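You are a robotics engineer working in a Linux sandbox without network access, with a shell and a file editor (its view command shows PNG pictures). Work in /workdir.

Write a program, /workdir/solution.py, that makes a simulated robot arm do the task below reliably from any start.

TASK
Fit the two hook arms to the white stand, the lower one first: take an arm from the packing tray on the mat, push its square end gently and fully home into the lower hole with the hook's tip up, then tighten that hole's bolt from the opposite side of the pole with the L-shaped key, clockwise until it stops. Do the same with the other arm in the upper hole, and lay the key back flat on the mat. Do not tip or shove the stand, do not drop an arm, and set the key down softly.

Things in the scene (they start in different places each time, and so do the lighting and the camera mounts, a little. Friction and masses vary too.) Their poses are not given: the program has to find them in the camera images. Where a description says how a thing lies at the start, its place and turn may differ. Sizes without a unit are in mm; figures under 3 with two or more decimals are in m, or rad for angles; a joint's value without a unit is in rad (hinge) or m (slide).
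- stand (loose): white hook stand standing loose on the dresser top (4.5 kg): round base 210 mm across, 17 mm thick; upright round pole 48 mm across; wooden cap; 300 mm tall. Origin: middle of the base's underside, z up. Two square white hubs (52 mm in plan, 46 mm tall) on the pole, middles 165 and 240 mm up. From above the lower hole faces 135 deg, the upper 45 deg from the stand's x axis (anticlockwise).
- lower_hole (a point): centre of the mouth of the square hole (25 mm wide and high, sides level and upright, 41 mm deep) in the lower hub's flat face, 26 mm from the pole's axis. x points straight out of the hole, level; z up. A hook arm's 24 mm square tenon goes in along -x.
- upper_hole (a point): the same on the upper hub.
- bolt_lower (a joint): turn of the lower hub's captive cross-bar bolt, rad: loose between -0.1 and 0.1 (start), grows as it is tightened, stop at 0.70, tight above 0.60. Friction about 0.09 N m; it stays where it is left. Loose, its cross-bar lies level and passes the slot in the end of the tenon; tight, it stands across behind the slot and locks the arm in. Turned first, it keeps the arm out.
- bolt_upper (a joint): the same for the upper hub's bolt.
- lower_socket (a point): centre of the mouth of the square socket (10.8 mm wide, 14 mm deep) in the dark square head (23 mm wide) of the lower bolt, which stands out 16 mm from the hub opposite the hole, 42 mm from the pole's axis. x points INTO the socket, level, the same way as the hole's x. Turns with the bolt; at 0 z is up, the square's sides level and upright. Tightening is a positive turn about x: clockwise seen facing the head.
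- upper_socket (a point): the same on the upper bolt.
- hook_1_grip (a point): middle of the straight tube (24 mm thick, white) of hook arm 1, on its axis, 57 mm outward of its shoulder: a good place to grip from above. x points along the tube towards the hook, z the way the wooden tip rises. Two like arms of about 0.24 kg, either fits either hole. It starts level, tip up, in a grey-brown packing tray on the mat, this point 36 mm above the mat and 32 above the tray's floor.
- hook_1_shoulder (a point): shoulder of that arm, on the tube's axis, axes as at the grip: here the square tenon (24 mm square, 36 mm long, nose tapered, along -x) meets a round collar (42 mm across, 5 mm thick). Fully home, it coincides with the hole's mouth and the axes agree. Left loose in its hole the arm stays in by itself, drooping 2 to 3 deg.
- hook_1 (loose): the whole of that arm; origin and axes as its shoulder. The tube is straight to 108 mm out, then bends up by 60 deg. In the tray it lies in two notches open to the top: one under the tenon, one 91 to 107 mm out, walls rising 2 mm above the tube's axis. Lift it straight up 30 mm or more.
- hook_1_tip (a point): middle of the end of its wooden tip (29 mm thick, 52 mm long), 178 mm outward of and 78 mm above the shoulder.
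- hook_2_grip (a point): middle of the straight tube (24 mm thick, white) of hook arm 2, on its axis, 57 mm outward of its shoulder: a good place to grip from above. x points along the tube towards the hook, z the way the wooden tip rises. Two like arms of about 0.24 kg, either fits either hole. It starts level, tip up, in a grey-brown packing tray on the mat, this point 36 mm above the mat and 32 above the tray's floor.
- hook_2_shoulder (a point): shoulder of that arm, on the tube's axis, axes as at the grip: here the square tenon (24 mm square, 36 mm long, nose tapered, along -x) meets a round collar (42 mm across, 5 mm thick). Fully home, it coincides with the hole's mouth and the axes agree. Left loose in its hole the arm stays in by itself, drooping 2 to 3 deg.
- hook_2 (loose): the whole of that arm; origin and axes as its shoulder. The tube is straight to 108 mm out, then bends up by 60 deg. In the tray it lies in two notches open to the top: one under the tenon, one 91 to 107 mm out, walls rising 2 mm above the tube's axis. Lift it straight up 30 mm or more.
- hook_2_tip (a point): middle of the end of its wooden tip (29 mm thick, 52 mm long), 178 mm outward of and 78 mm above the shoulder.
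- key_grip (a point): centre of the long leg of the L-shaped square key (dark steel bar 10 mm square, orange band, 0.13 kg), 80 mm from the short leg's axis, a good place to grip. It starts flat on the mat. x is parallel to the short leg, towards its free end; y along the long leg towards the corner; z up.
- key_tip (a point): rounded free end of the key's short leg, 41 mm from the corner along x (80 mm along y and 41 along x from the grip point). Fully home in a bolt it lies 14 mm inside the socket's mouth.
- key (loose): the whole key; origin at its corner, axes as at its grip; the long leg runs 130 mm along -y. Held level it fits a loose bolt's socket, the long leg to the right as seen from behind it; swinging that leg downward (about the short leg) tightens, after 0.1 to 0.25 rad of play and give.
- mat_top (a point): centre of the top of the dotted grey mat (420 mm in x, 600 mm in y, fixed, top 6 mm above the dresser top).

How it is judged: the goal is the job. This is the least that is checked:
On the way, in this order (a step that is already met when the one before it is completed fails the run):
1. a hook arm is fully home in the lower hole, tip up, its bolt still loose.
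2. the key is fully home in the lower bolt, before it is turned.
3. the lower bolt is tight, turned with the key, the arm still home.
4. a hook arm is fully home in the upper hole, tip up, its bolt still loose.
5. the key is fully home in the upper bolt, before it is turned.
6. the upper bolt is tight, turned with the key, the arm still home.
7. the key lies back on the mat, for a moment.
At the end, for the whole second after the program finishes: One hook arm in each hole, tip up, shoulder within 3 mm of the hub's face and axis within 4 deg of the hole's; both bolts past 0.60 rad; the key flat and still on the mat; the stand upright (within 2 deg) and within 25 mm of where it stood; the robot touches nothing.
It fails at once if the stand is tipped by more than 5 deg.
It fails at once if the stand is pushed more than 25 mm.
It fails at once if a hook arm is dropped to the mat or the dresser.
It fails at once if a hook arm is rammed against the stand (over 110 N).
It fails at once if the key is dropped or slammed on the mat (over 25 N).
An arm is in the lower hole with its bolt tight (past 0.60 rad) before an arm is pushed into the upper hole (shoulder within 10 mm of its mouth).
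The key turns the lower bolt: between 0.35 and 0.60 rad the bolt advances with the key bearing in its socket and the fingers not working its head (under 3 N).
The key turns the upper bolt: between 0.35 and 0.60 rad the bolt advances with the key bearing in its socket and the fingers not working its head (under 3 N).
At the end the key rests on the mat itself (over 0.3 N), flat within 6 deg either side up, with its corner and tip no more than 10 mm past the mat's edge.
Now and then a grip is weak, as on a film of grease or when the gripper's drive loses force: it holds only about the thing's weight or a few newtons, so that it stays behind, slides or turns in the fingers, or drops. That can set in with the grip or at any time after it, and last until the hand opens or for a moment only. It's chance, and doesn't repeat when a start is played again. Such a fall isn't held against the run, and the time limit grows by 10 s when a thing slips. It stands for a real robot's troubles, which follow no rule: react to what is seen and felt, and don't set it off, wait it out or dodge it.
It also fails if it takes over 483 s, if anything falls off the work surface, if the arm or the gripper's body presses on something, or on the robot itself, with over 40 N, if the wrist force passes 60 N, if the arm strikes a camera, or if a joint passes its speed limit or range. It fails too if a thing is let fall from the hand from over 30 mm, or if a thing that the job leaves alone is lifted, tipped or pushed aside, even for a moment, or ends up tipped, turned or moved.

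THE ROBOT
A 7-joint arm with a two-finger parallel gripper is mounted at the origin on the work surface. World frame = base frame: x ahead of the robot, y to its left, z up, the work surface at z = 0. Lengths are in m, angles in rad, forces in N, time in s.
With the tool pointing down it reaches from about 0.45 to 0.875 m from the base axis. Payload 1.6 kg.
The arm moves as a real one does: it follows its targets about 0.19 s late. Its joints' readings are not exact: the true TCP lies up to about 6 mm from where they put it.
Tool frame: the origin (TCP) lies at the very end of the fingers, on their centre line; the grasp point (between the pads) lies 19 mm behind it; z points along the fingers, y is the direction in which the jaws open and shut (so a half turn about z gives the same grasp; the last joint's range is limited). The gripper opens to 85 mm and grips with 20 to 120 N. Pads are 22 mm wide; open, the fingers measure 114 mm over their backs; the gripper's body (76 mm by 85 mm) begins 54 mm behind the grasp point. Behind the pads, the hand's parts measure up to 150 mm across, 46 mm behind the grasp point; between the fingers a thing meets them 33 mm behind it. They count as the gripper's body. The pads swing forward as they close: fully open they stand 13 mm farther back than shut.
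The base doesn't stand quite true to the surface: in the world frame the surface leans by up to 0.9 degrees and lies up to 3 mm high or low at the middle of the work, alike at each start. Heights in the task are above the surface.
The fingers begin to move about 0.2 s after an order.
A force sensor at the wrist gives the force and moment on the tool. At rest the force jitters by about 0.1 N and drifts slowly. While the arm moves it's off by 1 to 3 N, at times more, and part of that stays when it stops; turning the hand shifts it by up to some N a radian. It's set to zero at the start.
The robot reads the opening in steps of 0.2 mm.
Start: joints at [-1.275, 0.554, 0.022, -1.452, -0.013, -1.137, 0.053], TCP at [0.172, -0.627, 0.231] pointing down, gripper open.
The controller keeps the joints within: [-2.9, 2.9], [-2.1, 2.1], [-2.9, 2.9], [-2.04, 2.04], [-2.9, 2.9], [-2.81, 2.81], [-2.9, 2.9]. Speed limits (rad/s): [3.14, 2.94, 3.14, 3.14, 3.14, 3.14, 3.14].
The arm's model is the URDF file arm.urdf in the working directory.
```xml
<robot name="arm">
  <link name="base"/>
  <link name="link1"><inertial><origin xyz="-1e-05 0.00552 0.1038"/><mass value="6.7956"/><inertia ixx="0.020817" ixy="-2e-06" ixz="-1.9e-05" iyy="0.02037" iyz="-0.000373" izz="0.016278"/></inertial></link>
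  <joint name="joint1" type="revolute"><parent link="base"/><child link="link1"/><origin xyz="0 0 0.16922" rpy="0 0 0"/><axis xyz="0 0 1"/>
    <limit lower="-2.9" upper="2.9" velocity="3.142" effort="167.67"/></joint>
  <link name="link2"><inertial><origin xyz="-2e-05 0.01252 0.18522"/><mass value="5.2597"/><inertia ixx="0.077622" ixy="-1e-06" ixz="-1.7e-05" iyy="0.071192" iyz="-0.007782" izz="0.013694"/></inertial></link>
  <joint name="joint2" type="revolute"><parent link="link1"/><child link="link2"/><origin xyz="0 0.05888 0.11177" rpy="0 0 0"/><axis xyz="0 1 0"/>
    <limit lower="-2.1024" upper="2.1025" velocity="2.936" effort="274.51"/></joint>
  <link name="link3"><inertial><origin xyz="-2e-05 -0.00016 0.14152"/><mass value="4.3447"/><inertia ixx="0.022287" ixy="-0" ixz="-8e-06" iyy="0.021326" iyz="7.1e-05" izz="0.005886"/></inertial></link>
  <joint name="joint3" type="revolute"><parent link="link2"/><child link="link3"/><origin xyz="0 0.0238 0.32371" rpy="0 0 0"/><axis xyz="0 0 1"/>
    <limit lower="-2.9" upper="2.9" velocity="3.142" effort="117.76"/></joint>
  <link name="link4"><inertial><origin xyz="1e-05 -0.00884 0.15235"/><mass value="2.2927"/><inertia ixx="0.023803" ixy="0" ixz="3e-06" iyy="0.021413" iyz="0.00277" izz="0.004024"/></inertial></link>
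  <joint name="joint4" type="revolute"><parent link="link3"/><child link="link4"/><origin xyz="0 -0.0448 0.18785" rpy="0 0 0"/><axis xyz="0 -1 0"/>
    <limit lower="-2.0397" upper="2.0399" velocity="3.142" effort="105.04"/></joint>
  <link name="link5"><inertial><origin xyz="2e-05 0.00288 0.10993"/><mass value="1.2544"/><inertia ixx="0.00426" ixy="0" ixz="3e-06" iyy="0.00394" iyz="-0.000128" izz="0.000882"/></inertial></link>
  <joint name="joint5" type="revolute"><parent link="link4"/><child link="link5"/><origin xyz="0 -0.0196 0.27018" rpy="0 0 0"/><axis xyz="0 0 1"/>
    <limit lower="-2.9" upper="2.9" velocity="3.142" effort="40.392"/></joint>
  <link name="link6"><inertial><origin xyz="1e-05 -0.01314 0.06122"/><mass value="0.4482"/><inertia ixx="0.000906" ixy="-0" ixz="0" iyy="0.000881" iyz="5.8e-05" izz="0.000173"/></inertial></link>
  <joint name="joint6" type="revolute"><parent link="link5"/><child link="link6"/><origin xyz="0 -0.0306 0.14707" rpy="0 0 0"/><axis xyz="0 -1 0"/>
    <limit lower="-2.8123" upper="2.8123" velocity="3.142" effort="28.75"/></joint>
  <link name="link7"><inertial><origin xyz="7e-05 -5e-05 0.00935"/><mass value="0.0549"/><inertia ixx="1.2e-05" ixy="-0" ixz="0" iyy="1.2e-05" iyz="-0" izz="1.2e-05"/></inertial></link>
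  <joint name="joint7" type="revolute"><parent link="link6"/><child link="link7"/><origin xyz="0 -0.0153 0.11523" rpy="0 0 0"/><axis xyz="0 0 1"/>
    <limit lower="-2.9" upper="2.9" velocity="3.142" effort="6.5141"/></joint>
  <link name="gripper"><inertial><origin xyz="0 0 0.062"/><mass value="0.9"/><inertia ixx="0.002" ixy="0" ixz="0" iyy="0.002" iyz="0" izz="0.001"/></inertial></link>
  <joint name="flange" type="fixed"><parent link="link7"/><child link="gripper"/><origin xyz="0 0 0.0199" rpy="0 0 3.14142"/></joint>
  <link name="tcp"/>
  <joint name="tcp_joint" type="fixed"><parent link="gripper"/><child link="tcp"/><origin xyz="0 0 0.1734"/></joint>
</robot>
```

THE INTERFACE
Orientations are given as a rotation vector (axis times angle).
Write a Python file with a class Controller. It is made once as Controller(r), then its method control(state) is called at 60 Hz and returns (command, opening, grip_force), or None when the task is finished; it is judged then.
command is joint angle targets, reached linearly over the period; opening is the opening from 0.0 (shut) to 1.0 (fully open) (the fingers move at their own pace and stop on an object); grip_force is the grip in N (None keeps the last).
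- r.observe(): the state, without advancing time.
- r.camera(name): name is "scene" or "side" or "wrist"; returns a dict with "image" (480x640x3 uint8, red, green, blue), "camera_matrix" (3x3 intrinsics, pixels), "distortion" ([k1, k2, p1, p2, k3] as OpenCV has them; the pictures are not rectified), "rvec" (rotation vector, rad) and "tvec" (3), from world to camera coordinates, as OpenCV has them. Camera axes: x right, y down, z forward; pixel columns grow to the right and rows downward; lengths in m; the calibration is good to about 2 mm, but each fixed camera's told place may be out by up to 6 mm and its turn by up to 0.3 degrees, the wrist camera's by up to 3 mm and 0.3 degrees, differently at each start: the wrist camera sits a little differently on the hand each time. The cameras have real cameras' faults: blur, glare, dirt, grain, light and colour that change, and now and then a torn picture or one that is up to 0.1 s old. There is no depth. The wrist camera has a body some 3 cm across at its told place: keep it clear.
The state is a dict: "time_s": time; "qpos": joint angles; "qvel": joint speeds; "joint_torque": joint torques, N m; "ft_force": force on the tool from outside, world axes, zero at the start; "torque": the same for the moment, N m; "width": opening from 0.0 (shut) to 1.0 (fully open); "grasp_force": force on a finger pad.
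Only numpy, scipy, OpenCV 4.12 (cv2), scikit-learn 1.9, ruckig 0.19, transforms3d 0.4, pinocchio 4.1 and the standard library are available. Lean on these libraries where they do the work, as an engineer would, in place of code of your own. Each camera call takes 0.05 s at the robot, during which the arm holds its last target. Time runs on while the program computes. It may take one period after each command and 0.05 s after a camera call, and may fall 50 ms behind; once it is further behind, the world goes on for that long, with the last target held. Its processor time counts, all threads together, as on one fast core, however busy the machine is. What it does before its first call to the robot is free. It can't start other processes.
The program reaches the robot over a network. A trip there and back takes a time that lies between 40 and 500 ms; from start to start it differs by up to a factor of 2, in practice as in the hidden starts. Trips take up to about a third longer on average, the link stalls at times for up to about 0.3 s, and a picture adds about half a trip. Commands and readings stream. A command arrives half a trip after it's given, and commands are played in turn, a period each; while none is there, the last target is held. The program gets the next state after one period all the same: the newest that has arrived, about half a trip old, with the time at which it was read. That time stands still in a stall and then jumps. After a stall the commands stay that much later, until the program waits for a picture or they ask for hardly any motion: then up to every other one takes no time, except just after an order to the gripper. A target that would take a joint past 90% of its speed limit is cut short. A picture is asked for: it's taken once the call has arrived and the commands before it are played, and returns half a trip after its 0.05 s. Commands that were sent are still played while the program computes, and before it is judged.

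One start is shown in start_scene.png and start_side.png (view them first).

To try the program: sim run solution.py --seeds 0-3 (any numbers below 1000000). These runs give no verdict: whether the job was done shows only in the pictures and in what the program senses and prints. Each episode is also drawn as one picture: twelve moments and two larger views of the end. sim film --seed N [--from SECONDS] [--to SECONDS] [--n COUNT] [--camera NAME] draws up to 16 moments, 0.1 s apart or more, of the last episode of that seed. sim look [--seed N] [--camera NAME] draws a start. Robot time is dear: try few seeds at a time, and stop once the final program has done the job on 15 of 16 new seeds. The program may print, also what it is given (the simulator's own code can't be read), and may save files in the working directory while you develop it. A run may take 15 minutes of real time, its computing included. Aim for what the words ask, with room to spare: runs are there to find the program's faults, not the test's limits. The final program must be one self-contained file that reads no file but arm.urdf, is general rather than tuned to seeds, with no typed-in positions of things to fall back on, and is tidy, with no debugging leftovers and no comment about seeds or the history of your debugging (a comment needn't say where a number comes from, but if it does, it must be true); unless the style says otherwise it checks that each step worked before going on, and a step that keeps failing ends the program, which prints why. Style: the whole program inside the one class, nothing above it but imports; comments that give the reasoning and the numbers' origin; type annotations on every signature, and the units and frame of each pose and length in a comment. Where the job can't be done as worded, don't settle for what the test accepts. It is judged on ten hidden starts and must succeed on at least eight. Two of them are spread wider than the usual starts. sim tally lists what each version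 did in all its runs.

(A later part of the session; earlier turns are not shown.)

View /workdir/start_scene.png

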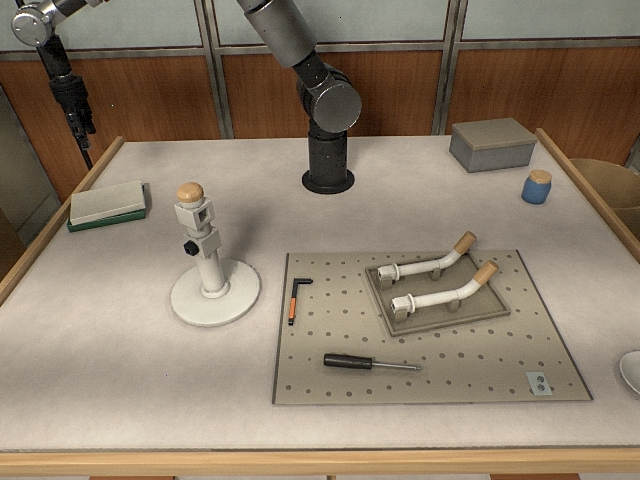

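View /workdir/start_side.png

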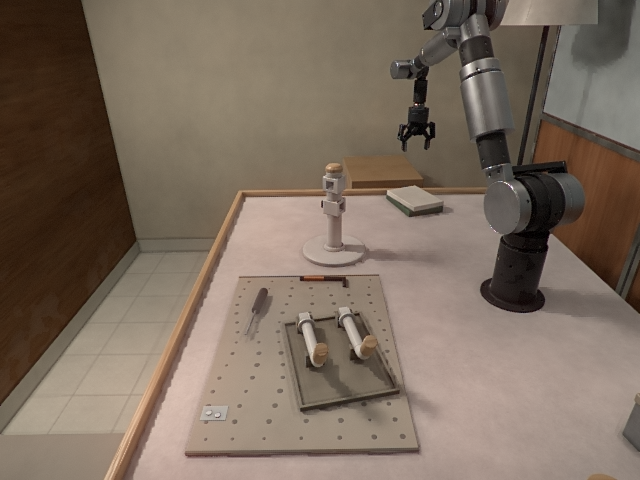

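```bash
cd /workdir; mkdir -p src; cat > src/00_head.py <<'E'
from collections import deque
from collections.abc import Generator, Iterable, Sequence
from itertools import product
from types import SimpleNamespace as Record
from typing import Any

import cv2
import numpy as np
import pinocchio as pin
from numpy import ndarray as Array


class Controller:
    def __init__(self, r: Any) -> None:
        cv2.setNumThreads(1)
        self.robot = r
        self.model = pin.buildModelFromUrdf("arm.urdf")
        self.data = self.model.createData()
        self.tcp = self.model.getFrameId("tcp")
        self.joint_error = np.zeros(7)
        self.camera_error = {name: np.zeros(7) for name in ("scene", "side", "wrist")}
        self.things = []
E
cat > src/10_geom.py <<'E'

    # ------------------------------------------------------------------ geometry

    @staticmethod
    def pose(x: float = 0, y: float = 0, z: float = 0,
             rx: float = 0, ry: float = 0, rz: float = 0) -> Array:
        """A pose from a place (m) and turns about the parent's x, then y, then z (rad)."""
        out = np.eye(4)
        out[:3, :3] = pin.rpy.rpyToMatrix(float(rx), float(ry), float(rz))
        out[:3, 3] = x, y, z
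        return out

    @staticmethod
    def nudged(pose: Array, step: Array) -> Array:
        """The pose after a shift (m) and a rotation vector (rad), both in its own axes."""
        change = np.eye(4)
        change[:3, :3] = pin.exp3(np.array(step[3:6], float))
        change[:3, 3] = step[:3]
        return pose @ change

    @staticmethod
    def between(start: Array, end: Array) -> Array:
        """The step for nudged() that leads from one pose to the other."""
        change = np.linalg.inv(start) @ end
        return np.r_[change[:3, 3], pin.log3(change[:3, :3])]

    @staticmethod
    def mapped(pose: Array, points: Array) -> Array:
        """Points given in a pose's frame, in its parent's frame (m)."""
        return np.asarray(points) @ pose[:3, :3].T + pose[:3, 3]

    # -------------------------------------------------------------------- shapes
    # A shape is a list of boxes and rods. Their sizes are written in mm, in the thing's own
    # frame, as the task gives them, and are kept in m.

    def box(self, frame: Array, xs: Sequence[float], ys: Sequence[float], zs: Sequence[float],
            drawn: bool = True, solid: bool = True) -> Record:
        """A box between the bounds (mm, in frame). With no depth in x it is a drawn square."""
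        low, high = np.sort([xs, ys, zs]).T / 1000
        half = (high - low) / 2
        edges = [np.zeros((0, 6))]
        for axis in np.flatnonzero(half) if drawn else []:
            count = max(3, round(2 * half[axis] / self.EDGE_SPACING))
            stops = [np.unique([-h, h]) for h in half]
            stops[axis] = np.linspace(-half[axis], half[axis], count + 2)[1:-1]
            edges.append([[*point, *np.eye(3)[axis]] for point in product(*stops)])
        return Record(frame=frame @ self.pose(*(low + half)), half=half, round=False,
                      solid=solid, sides=False, edges=np.vstack(edges))

    def rod(self, frame: Array, xs: Sequence[float], width: float, rims: Sequence[float] = (),
            sides: bool = True) -> Record:
        """A cylinder along the frame's x (mm), with circles drawn at the rims' x."""
        middle, radius = np.mean(xs) / 1000, width / 2000
        turn = np.arange(0, 2 * np.pi, max(self.EDGE_SPACING / radius, 0.1))
        edges = [[x / 1000 - middle, radius * c, radius * s, 0, -s, c]
                 for x in rims for c, s in zip(np.cos(turn), np.sin(turn))]
        return Record(frame=frame @ self.pose(middle), round=True, solid=True, sides=sides,
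                      half=np.array([np.ptp(xs) / 2000, radius, radius]),
                      edges=np.reshape(edges, (-1, 6)))

    def hub(self, level: int) -> Array:
        """Middle of the lower (0) or upper (1) hub, x out of its hole (stand frame, m)."""
        return self.pose(z=(0.165, 0.240)[level], rz=np.radians((135, 45)[level]))

    def bolt_shape(self, frame: Array) -> list[Record]:
        """A bolt's head and the mouth of its socket; frame is the hub's, turned with the bolt."""
        return [self.box(frame, (-42, -28), (-11.5, 11.5), (-11.5, 11.5)),
                self.box(frame, (-42, -42), (-5.4, 5.4), (-5.4, 5.4), solid=False)]

    def stand_shape(self, bolts: Sequence[float]) -> list[Record]:
        """The stand with its bolts at these turns (rad). Foot, cap and washers: from pictures."""
        up = self.pose(ry=-np.pi / 2)
        shape = [self.rod(up, (0, 14), 210, [14], sides=False),
                 self.rod(up, (14, 30), 62, sides=False), self.rod(up, (30, 282), 48),
                 self.rod(up, (282, 300), 54, sides=False)]
        for level, turn in enumerate(bolts):
            hub = self.hub(level)
            shape += [self.box(hub, (-26, 26), (-26, 26), (-23, 23)),
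                      self.box(hub, (26, 26), (-12.5, 12.5), (-12.5, 12.5), solid=False),
                      self.rod(hub, (-28, -26), 32, [-26], sides=False),
                      *self.bolt_shape(hub @ self.pose(rx=turn))]
        return shape

    def hook_shape(self) -> list[Record]:
        """A hook arm. A bend of 43 mm radius and 65 mm of straight reach the tip's given place."""
        here = np.eye(4)
        bend = [self.pose(0.108, 0, 0.0432, ry=-turn) @ self.pose(z=-0.0432)
                for turn in np.radians([7.5, 22.5, 37.5, 52.5, 60])]
        return [self.box(here, (-30, 0), (-12, 12), (-12, 12)),
                self.box(here, (-36, -36), (-10, 10), (-10, 10), solid=False),
                self.box(here, (-36, -30), (-10, 10), (-10, 10), drawn=False),
                self.rod(here, (0, 5), 42, [0, 5]), self.rod(here, (5, 108), 24),
                *[self.rod(frame, (-6, 6), 24) for frame in bend[:4]],
                self.rod(bend[4], (0, 13), 24), self.rod(bend[4], (13, 65), 29, [13, 65])]

    def key_shape(self) -> list[Record]:
        """The key. The ends of the orange band and of the square bar were read from pictures."""
        here, leg, bar = np.eye(4), self.pose(rz=-np.pi / 2), (-5, 5)
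        return [self.box(here, (-5, 36), bar, bar), self.box(leg, (-5, 130), bar, bar),
                self.rod(here, (36, 41), 8, sides=False),
                *[self.box(leg, (x, x), bar, bar, solid=False) for x in (60, 116)]]

    def hand_shape(self, gap: float) -> list[Record]:
        """The hand with its pads gap (m) apart, in the tool frame; only the pads are drawn."""
        # A 57 mm link that stands upright at a gap of 11 mm gives the pads' 13 mm of swing.
        here, half = np.eye(4), gap * 500
        end = np.sqrt(57 ** 2 - (half - 5.5) ** 2) - 56.7
        shape = [self.box(here, (-38, 38), (-43, 43), (-173, -73), drawn=False)]
        for side in (-1, 1):
            inner, outer = side * half, side * (half + 7)
            shape += [self.box(here, (-11, 11), (inner, outer), (end - 37, end)),
                      self.box(here, (-8, 8), (outer, side * (half + 15)), (end - 37, end - 9),
                               drawn=False),
                      self.box(here, (-18, 18), (inner, side * (half + 26)), (-65, end - 37),
                               drawn=False),
                      self.box(here, (-18, 18), (0, side * (63 + 0.28 * half)), (-110, -62),
                               drawn=False)]
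        return shape

    def hidden(self, points: Array, eye: Array, shape: list[Record], pose: Array) -> Array:
        """Which points the shape at that pose hides from the eye (all world frame, m)."""
        parts = [part for part in shape if part.solid]
        inverse = np.linalg.inv(pose @ np.array([part.frame for part in parts]))
        # Solids shrink by 0.2 mm so that they don't hide their own edges.
        half = np.array([part.half for part in parts])[:, :, None] - 0.0002
        start = inverse[:, :3, :3] @ points.T + inverse[:, :3, 3:]
        ray = inverse[:, :3, :3] @ (eye - points).T + 1e-12
        enter = ((-np.sign(ray) * half - start) / ray).max(1)
        leave = ((np.sign(ray) * half - start) / ray).min(1)
        rods = np.array([part.round for part in parts])
        start, ray = start[rods, 1:], ray[rods, 1:]
        a, b = (ray ** 2).sum(1), (start * ray).sum(1)
        root = np.sqrt(np.maximum(b ** 2 - a * ((start ** 2).sum(1) - half[rods, 1] ** 2), 0))
        enter[rods] = np.maximum(enter[rods], (-b - root) / a)
        leave[rods] = np.minimum(leave[rods], (-b + root) / a)
        return ((enter < leave) & (leave > 0) & (enter < 1)).any(0)

    def outline(self, view: Record, shape: list[Record], pose: Array,
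                others: Iterable[tuple[list[Record], Array]] = ()) -> tuple[Array, Array]:
        """Points and directions of the edges that the view sees (shape's frame, m)."""
        eye = self.camera_pose(view)[:3, 3]
        points, directions = [], []
        for part in shape:
            edges = part.edges
            if part.sides:
                _, y, z = self.mapped(np.linalg.inv(pose @ part.frame), eye)
                length, radius, _ = part.half
                spread = np.arccos(min(1.0, radius / np.hypot(y, z)))
                xs = np.arange(self.EDGE_SPACING / 2 - length, length, self.EDGE_SPACING)
                for turn in np.arctan2(z, y) + np.array([-spread, spread]):
                    row = [radius * np.cos(turn), radius * np.sin(turn), 1, 0, 0]
                    edges = np.vstack([edges, np.c_[xs, np.tile(row, (len(xs), 1))]])
            points.append(self.mapped(part.frame, edges[:, :3]))
            directions.append(edges[:, 3:] @ part.frame[:3, :3].T)
        points, directions = np.vstack(points), np.vstack(directions)
        for blocker in [(shape, pose), *others]:
            seen = ~self.hidden(self.mapped(pose, points), eye, *blocker)
            points, directions = points[seen], directions[seen]
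        return points, directions
E
cat > src/20_vision.py <<'E'

    # -------------------------------------------------------------------- vision

    def make_view(self, name: str, shot: dict, joints: Array, gap: float) -> Record:
        """A rectified picture with its gradients, and the arm's readings when it was taken."""
        matrix = np.array(shot["camera_matrix"], float)
        maps = cv2.initUndistortRectifyMap(matrix, np.array(shot["distortion"], float), None,
                                           matrix, (640, 480), cv2.CV_32FC1)
        image = cv2.remap(shot["image"].astype(np.float32), *maps, cv2.INTER_LINEAR,
                          borderMode=cv2.BORDER_REPLICATE)
        # Most of any picture is grey table, so its median undoes the exposure and the tint.
        image /= np.median(image[120:400:4, 120:520:4], axis=(0, 1)) + 1
        image = cv2.GaussianBlur(image, (0, 0), 1.0 if name == "wrist" else 0.7)
        grey, warm = image.mean(2), image[..., 0] - image[..., 2]
        layers = np.dstack([grey, 0.4 * warm])
        slopes = np.dstack([cv2.Sobel(layers, -1, *order, scale=1 / 8)
                            for order in ((1, 0), (0, 1))])
        told = np.linalg.inv(self.nudged(np.eye(4), np.r_[np.ravel(shot["tvec"]),
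                                                          np.ravel(shot["rvec"])]))
        return Record(name=name, matrix=matrix, told=told, joints=joints, gap=gap, grey=grey,
                      warmth=warm / (grey + 0.15), slopes=slopes, ridges=None)

    def camera_pose(self, view: Record) -> Array:
        """The camera's pose (world frame, m): the told one, with the calibration applied."""
        pose = self.nudged(view.told, self.camera_error[view.name])
        if view.name != "wrist":
            return pose
        told_tool = self.tool_pose(view.joints - self.joint_error)
        return self.tool_pose(view.joints) @ np.linalg.inv(told_tool) @ pose

    def project(self, view: Record, points: Array) -> tuple[Array, Array]:
        """Pixels of world points (m), and their change with the point (px/m, 2x3 each)."""
        camera = self.camera_pose(view)
        local = self.mapped(np.linalg.inv(camera), points)
        depth = np.maximum(local[:, 2:], 0.01)
        focal = np.diag(view.matrix)[:2] * (1 + self.camera_error[view.name][6])
        flat = local[:, :2] / depth
        change = camera[:3, :2].T - flat[:, :, None] * camera[:3, 2]
        return flat * focal + view.matrix[:2, 2], change * (focal / depth)[:, :, None]

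    def edges_in(self, view: Record, thing: Record, pose: Array) -> Record:
        """The thing's edges inside the picture: model points, pixels, normals, px/m."""
        others = [(other.shape, other.pose) for other in self.things
                  if other is not thing and other.pose is not None]
        others.append((self.hand_shape(view.gap), self.tool_pose(view.joints)))
        points, directions = self.outline(view, thing.shape, pose, others)
        pixels, change = self.project(view, self.mapped(pose, points))
        along = np.einsum("nij,nj->ni", change, directions @ pose[:3, :3].T)
        normals = along[:, ::-1] * [1, -1] / (np.linalg.norm(along, axis=1)[:, None] + 1e-9)
        inside = ((pixels > 4) & (pixels < [635, 475])).all(1)
        return Record(points=points[inside], pixels=pixels[inside], normals=normals[inside],
                      change=change[inside])

    def scores(self, view: Record, edges: Record, shifts: Array) -> Array:
        """For each shift of the thing (world, m), the summed evidence for its edges."""
        if view.ridges is None:
            layers = []
            for turn in np.arange(12) * np.pi / 12:
                c, s = float(np.cos(turn)), float(np.sin(turn))
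                dx, dy = view.slopes[..., :2], view.slopes[..., 2:]
                across = cv2.magnitude(*cv2.split(c * dx + s * dy))
                along = cv2.magnitude(*cv2.split(c * dy - s * dx))
                # Saturated, so that white on white counts; less its surroundings, so that
                # clutter doesn't.
                ridge = across / (across + 3 * along + 2 * self.FAINT_EDGE)
                layers.append(cv2.GaussianBlur(ridge, (0, 0), 1.0) - cv2.blur(ridge, (21, 21)))
            view.ridges = np.array(layers)
        layer = np.round(np.arctan2(edges.normals[:, 1], edges.normals[:, 0]) * 12 / np.pi)
        pixels = np.round(edges.pixels[:, :, None] + edges.change @ shifts.T).astype(int)
        return view.ridges[layer.astype(int)[:, None] % 12, pixels[:, 1].clip(0, 479),
                           pixels[:, 0].clip(0, 639)].sum(0)

    def search(self, views: list[Record], thing: Record, poses: Iterable[Array],
               shifts: Array) -> tuple[float, Array]:
        """The best of the poses (world frame) under the best of the shifts, with its score."""
        best = (-np.inf, np.eye(4))
        for pose in poses:
            edges = [self.edges_in(view, thing, pose) for view in views]
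            # The 30 keeps a pose that shows only a few edges from winning by luck.
            score = (sum(self.scores(*pair, shifts) for pair in zip(views, edges))
                     / (30 + sum(len(each.points) for each in edges)))
            if score.max() > best[0]:
                best = (score.max(), self.pose(*shifts[score.argmax()]) @ pose)
        return best

    @staticmethod
    def grid(step: float, *reaches: float) -> Array:
        """All multiples of step within each reach, one column for each."""
        counts = [round(reach / step) for reach in reaches]
        return step * np.array(list(product(*[range(-n, n + 1) for n in counts])))

    def match(self, view: Record, thing: Record, pose: Array, reach: float) -> Record:
        """Pair the thing's edge points with picture edges up to reach (px) along their normals."""
        edges = self.edges_in(view, thing, pose)
        edges.view, edges.thing, edges.weights = view, thing, np.zeros(len(edges.points))
        edges.offsets = np.zeros(len(edges.points))
        if not len(edges.points):
            return edges
        steps = np.arange(-reach - 1, reach + 1.1, 0.5)
        normals = edges.normals[:, None]
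        spots = edges.pixels[:, None] + steps[:, None] * normals
        slopes = np.mean([cv2.remap(view.slopes, np.float32(spots + normals[..., ::-1] * [k, -k]),
                                    None, cv2.INTER_CUBIC) for k in (-1.5, 0, 1.5)], axis=0)
        c, s = normals[..., :1], normals[..., 1:]
        across = np.linalg.norm(c * slopes[..., :2] + s * slopes[..., 2:], axis=2)
        along = np.linalg.norm(c * slopes[..., 2:] - s * slopes[..., :2], axis=2)[:, 1:-1]
        before, middle, after = across[:, :-2], across[:, 1:-1], across[:, 2:]
        peak = (middle > before) & (middle >= after) & (middle > 2 * along)
        merit = peak * np.sqrt(middle) * np.exp(-(steps[1:-1] / reach) ** 2)
        at = np.arange(len(merit)), merit.argmax(1)
        bend = np.minimum(before[at] - 2 * middle[at] + after[at], -1e-9)
        edges.offsets = steps[1:-1][at[1]] + np.clip((before[at] - after[at]) / bend / 4, -1, 1)
        edges.pixels = edges.pixels + edges.offsets[:, None] * edges.normals
        edges.weights = peak[at] * middle[at] ** 2 / (middle[at] ** 2 + self.FAINT_EDGE ** 2)
        return edges

    def support(self, views: list[Record], thing: Record, pose: Array) -> float:
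        """The share of the thing's edges that the pictures show within 1.5 px of that pose."""
        found = [self.match(view, thing, pose, 3) for view in views]
        hits = np.concatenate([each.weights * (abs(each.offsets) < 1.5) for each in found])
        return hits.sum() / (len(hits) + 5)

    def equations(self, found: Record, pose: Array, scale: float) -> tuple[Array, Array, Array]:
        """Weighted misses (px), and their change with a world twist of the thing and with zoom."""
        points = self.mapped(pose, found.points)
        pixels, change = self.project(found.view, points)
        miss = ((pixels - found.pixels) * found.normals).sum(1)
        pull = np.einsum("ni,nij->nj", found.normals, change)
        zoom = ((pixels - found.view.matrix[:2, 2]) * found.normals).sum(1)
        weight = np.sqrt(found.weights) / (1 + (miss / scale) ** 2)
        return miss * weight, np.c_[pull, np.cross(points, pull)] * weight[:, None], zoom * weight

    def fit(self, views: list[Record], thing: Record, guess: Array, spread: Sequence[float],
            reaches: Sequence[float] = (6, 4, 3, 2)) -> Array:
        """The thing's pose (world frame) near a guess good to spread (own axes; m and rad)."""
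        pose, prior = guess, np.diag(1 / np.array(spread))
        for reach in reaches:
            found = [self.match(view, thing, pose, reach) for view in views]
            for _ in range(3):
                misses, rows, _ = zip(*[self.equations(each, pose, reach * 0.6) for each in found])
                matrix = np.vstack([np.vstack(rows) @ pin.SE3(pose).action, prior])
                miss = np.concatenate([*misses, prior @ self.between(guess, pose)])
                pose = self.nudged(pose, -np.linalg.lstsq(matrix, miss)[0])
        return pose

    def spot(self, view: Record, thing: Record, guess: Array) -> Array:
        """The thing's pose as one view alone sees it, from a guess good to 20 mm and 0.2 rad."""
        shifts = self.grid(0.001, 0.02, 0.02) @ self.camera_pose(view)[:3, :2].T
        nearer = self.camera_pose(view)[:3, 2]
        poses = [self.pose(*nearer * depth) @ self.nudged(guess, np.r_[0, 0, 0, guess[2, :3] * turn])
                 for turn in np.arange(-0.2, 0.21, 0.04) for depth in (-0.007, 0, 0.007)]
        _, pose = self.search([view], thing, poses, shifts)
        return self.fit([view], thing, pose, [0.005] * 3 + [0.02] * 3)

    def calibrate(self, sightings: list[tuple[Record, Record]], pads: list[Record]) -> None:
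        """Fit the things' poses, the cameras' errors and the joints' zeros to all sightings.

        A sighting is a view and a thing in it. The pads, which the wrist camera also sees, tie
        that camera to the fingers. The priors are about half the task's error bounds.
        """
        names = list(self.camera_error)
        things = list({id(thing): thing for _, thing in sightings}.values())
        fixed_spread = [0.004] * 3 + [0.003] * 3 + [0.003]
        spread = np.r_[[0.002] * 7, fixed_spread * 2, [0.002] * 3 + [0.003] * 3 + [0.003],
                       [0.02, 0.02, 0.005, 0.015, 0.015, 0.2] * len(things)]
        guesses = [thing.pose for thing in things]
        found = [self.match(view, thing, self.spot(view, thing, thing.pose), 2)
                 for view, thing in sightings]
        for scale in (30, 10, 5, 3, 2, 2, 1.5, 1.5, 1.2, 1.2):
            if scale < 3:
                found = [self.match(view, thing, thing.pose, 2 * scale) for view, thing in sightings]
                found += [self.match(view, Record(shape=self.hand_shape(view.gap)),
                                     self.tool_pose(view.joints), 3 * scale) for view in pads]
            errors = np.concatenate([self.joint_error, *self.camera_error.values(), *[
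                self.between(guess, thing.pose) for guess, thing in zip(guesses, things)]])
            normal, slope = np.diag(spread ** -2.0), errors / spread ** 2
            for each in found:
                view, on_hand = each.view, not hasattr(each.thing, "pose")
                pose = self.tool_pose(view.joints) if on_hand else each.thing.pose
                miss, twist, zoom = self.equations(each, pose, scale * (2 if on_hand else 1))
                rows = np.zeros((len(miss), len(spread)))
                first = 7 + 7 * names.index(view.name)
                shake = -twist @ pin.SE3(self.camera_pose(view)).action
                rows[:, first:first + 7] = np.c_[shake, zoom]
                if not on_hand:
                    first = 28 + 6 * [id(thing) for thing in things].index(id(each.thing))
                    rows[:, first:first + 6] = twist @ pin.SE3(pose).action
                    if view.name == "wrist":
                        rows[:, :7] = -twist @ self.jacobian(view.joints, pin.WORLD)
                # The edges of one sighting err together (blur, shadows, play in the joints),
                # so each may move by a few tenths of a mm at little cost.
                shake = shake * [2e-4, 2e-4, 6e-4, 4e-4, 4e-4, 1e-3]
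                both = np.c_[rows, miss]
                both -= shake @ np.linalg.solve(shake.T @ shake + np.eye(6), shake.T @ both)
                normal += rows.T @ both[:, :-1]
                slope += rows.T @ both[:, -1]
            step = -np.linalg.solve(normal, slope)
            self.joint_error = self.joint_error + step[:7]
            for name, change in zip(names, step[7:28].reshape(3, 7)):
                self.camera_error[name] += change
            for thing, change in zip(things, step[28:].reshape(-1, 6)):
                thing.pose = self.nudged(thing.pose, change)

    def warm_spots(self, view: Record, height: float) -> list[Array]:
        """Where each small wooden or orange patch would be if it lay at that height (world, m)."""
        mask = cv2.morphologyEx(np.uint8(view.warmth > 0.33), cv2.MORPH_OPEN, np.ones((2, 2)))
        _, _, stats, centres = cv2.connectedComponentsWithStats(mask)
        camera, spots = self.camera_pose(view), []
        for area, centre in zip(stats[1:, cv2.CC_STAT_AREA], centres[1:]):
            ray = camera[:3, :3] @ np.linalg.solve(view.matrix, [*centre, 1])
            depth = (height - camera[2, 3]) / ray[2]
            spot = camera[:3, 3] + depth * ray
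            size = np.sqrt(area) * depth / view.matrix[0, 0]
            if 0.01 < size < 0.07 and 0.25 < np.hypot(*spot[:2]) < 0.95:
                spots.append(spot)
        return spots

    def find(self, views: list[Record], thing: Record, rests: list[Array]) -> tuple[float, Array]:
        """Look for the thing anywhere, by its coloured mark; rests are its poses but for place
        and heading. Gives the edges' support and the pose (world frame, m)."""
        taken = [self.mapped(other.pose, other.mark) for other in self.things
                 if other is not thing and other.pose is not None]
        guesses = []
        for rest in rests:
            mark = self.mapped(rest, thing.mark)
            first, second = [self.warm_spots(view, mark[2]) for view in views]
            # At the right height both cameras put a mark in the same place.
            spots = [(a + b) / 2 for a in first for b in second if np.linalg.norm(a - b) < 0.04]
            for spot in spots:
                if all(np.linalg.norm(spot - other) > 0.03 for other in taken):
                    poses = [self.pose(*spot, rz=turn) @ self.pose(*-mark) @ rest
                             for turn in np.radians(np.arange(0, 360, 5))]
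                    guesses.append(self.search(views, thing, poses, self.grid(0.003, 0.012, 0.012, 0.006)))
        best = (0.0, np.eye(4))
        for _, guess in sorted(guesses, key=lambda each: -each[0])[:3]:
            pose = self.fit(views, thing, guess, [0.01] * 3 + [0.02] * 3)
            best = max(best, (_, pose), key=lambda each: each[0])
        return best
E
cat > src/30_motion.py <<'E'
    EDGE_SPACING=0.003
    FAINT_EDGE=0.006
    def tool_pose(self, joints: Array) -> Array:
        pin.framesForwardKinematics(self.model, self.data, joints + self.joint_error)
        return self.data.oMf[self.tcp].homogeneous.copy()
    def jacobian(self, joints, axes):
        return pin.computeFrameJacobian(self.model, self.data, joints + self.joint_error, self.tcp, axes)
E
cat > dev/util.py <<'E'
import pickle,cv2,numpy as np,sys,time,glob
sys.path.insert(0,'/workdir')
from solution import *
np.set_printoptions(precision=2,suppress=True,linewidth=170)
def show(T): return np.r_[T[:3,3]*1e3,np.degrees(pin.rpy.matrixToRpy(T[:3,:3]))]
def overlay(s,v,img,items,f=2):
    im=cv2.resize(np.clip(img[...,::-1]*(150/np.median(img)),0,255).astype('u1'),None,fx=f,fy=f,interpolation=cv2.INTER_CUBIC)
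    for th,T in items:
        m=s.match(v,th,T,3); e=s.edges_in(v,th,T)
        for p,o,w in zip(e.pixels,m.offsets,m.weights):
            cv2.circle(im,tuple(np.round(((p+.5)*f-.5)*8).astype(int)),10,(0,255,0) if abs(o)<1 and w>.3 else (0,0,255),-1,cv2.LINE_AA,3)
    return im
def tile(ims,n,path='m.png'):
    ims=ims+[ims[0]*0]*(-len(ims)%n); cv2.imwrite(path,np.vstack([np.hstack(ims[i:i+n]) for i in range(0,len(ims),n)]))
E
cat > dev/v1.py <<'E'
from util import *
l,p=pickle.load(open('data/p1.pkl','rb')); s=Controller(None)
gaps=[.085]*11+[0,.0255]
t=time.time();V=[s.make_view(c['name'],c,c['q'],g) for c,g in zip(p,gaps)];print(time.time()-t)
st=Record(shape=s.stand_shape([0,0]),pose=None,mark=[0,0,.29]);h1,h2=[Record(shape=s.hook_shape(),pose=None,mark=[.165,0,.056]) for i in '12'];k=Record(shape=s.key_shape(),pose=None,mark=[0,-.088,0])
s.things=[st,h1,h2,k]
for th,z in zip(s.things,[0,.042,.042,.011]):
    t=time.time();sc,th.pose=s.find(V[:2],th,[s.pose(z=z)]);print(sc,show(th.pose),time.time()-t)
S=[(v,th) for v in V[:2] for th in s.things]+[(v,st) for v in V[3:7]]+[(v,h) for v in V[7:10] for h in (h1,h2)]+[(V[i],k) for i in (10,12,3,4)]
for pads in [[],[V[2],V[5],V[11],V[12]]]:
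    t=time.time();s.calibrate(S,pads);print(time.time()-t)
    print(s.joint_error*1e3,{a:b*1e3 for a,b in s.camera_error.items()})
    for th in s.things: print(show(th.pose))
for v,th in S: print(v.name,round(s.support([v],th,th.pose),2),s.between(th.pose,s.fit([v],th,th.pose,[.003]*3+[1e-5]*3))[:3]*1e3)
ims=[overlay(s,v,c['image'],[(t,t.pose) for t in s.things]+[(Record(shape=s.hand_shape(v.gap)),s.tool_pose(v.joints))],1.5) for v,c in zip(V,p)]
tile(ims[3:7],2);tile([ims[i] for i in (8,9,11,12)],2,'m2.png')
E
cat src/*.py > solution.py; OMP_NUM_THREADS=1 python3 dev/v1.py
```

View /workdir/m.png

View /workdir/m2.png

```text
0.2929964065551758
0.0 [ 0.  0.  0.  0. -0.  0.] 0.0027952194213867188
0.14047088 [569.57 223.8   36.51   1.12  -1.25  79.98] 1.3728716373443604
0.042572875 [ 301.09  650.05   52.14    0.04    0.27 -169.35] 0.5130500793457031
0.192385 [469.49  19.62   6.73  -0.54  -0.31  88.38] 0.4722402095794678
7.0376739501953125
[-1.16  1.5   0.03 -2.38 -1.96 -1.86 -1.47] {'scene': array([-0.48, -3.04,  1.3 ,  0.95,  0.33,  3.86,  1.01]), 'side': array([ 0.84, -2.61, -5.71,  2.55, -3.21, -2.97, -1.73]), 'wrist': array([ 2.25, -0.6 ,  1.19,  1.99,  3.2 , -2.85, -0.33])}
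[-44.5    4.15 -11.4    2.4    2.97  15.18]
[570.68 223.03  43.27   0.89  -0.34  80.26]
[ 302.98  632.87   54.93   -0.72    0.81 -175.5 ]
[469.04  18.84  10.99   0.26  -1.71  88.01]
5.553569316864014
[-0.92  0.73 -0.79 -2.6  -2.24 -2.05 -1.91] {'scene': array([-0.85, -2.49,  1.38,  0.6 ,  0.23,  3.48,  1.38]), 'side': array([-0.15, -3.16, -7.76,  2.51, -2.33, -3.16, -3.65]), 'wrist': array([ 2.52, -1.76,  1.96,  1.13,  2.09, -1.31, -0.17])}
[-52.56   3.38 -16.51   2.82   4.38  16.39]
[570.8  222.79  42.27   0.78  -0.29  80.18]
[ 301.54  632.96   53.96   -1.35    1.07 -175.79]
[469.22  18.57  10.01   0.23  -1.95  87.92]
scene 0.24 [-0.33 -1.07  1.09]
scene 0.75 [-2.25 -1.97  1.69]
scene 0.26 [ 0.1  -0.16 -0.47]
scene 0.81 [ 0.57 -0.08 -0.38]
side 0.48 [-0.1  -0.31 -1.39]
side 0.72 [-2.16 -1.09 -2.6 ]
side 0.35 [0.66 0.08 0.49]
side 0.82 [-0.87  1.46  2.25]
wrist 0.0 [0. 0. 0.]
wrist 0.0 [0. 0. 0.]
wrist 0.0 [0. 0. 0.]
wrist 0.0 [0. 0. 0.]
wrist 0.79 [0.75 0.38 1.29]
wrist 0.0 [0. 0. 0.]
wrist 0.84 [ 0.95 -0.15  1.38]
wrist 0.0 [0. 0. 0.]
wrist 0.7 [-0.3  -0.07  0.24]
wrist 0.0 [0. 0. 0.]
wrist 0.66 [-0.1  -0.07 -0.13]
wrist 0.85 [0.16 0.1  0.23]
wrist 0.82 [-0.07 -0.31 -0.19]
wrist 0.76 [-0.43 -0.31  0.22]
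```

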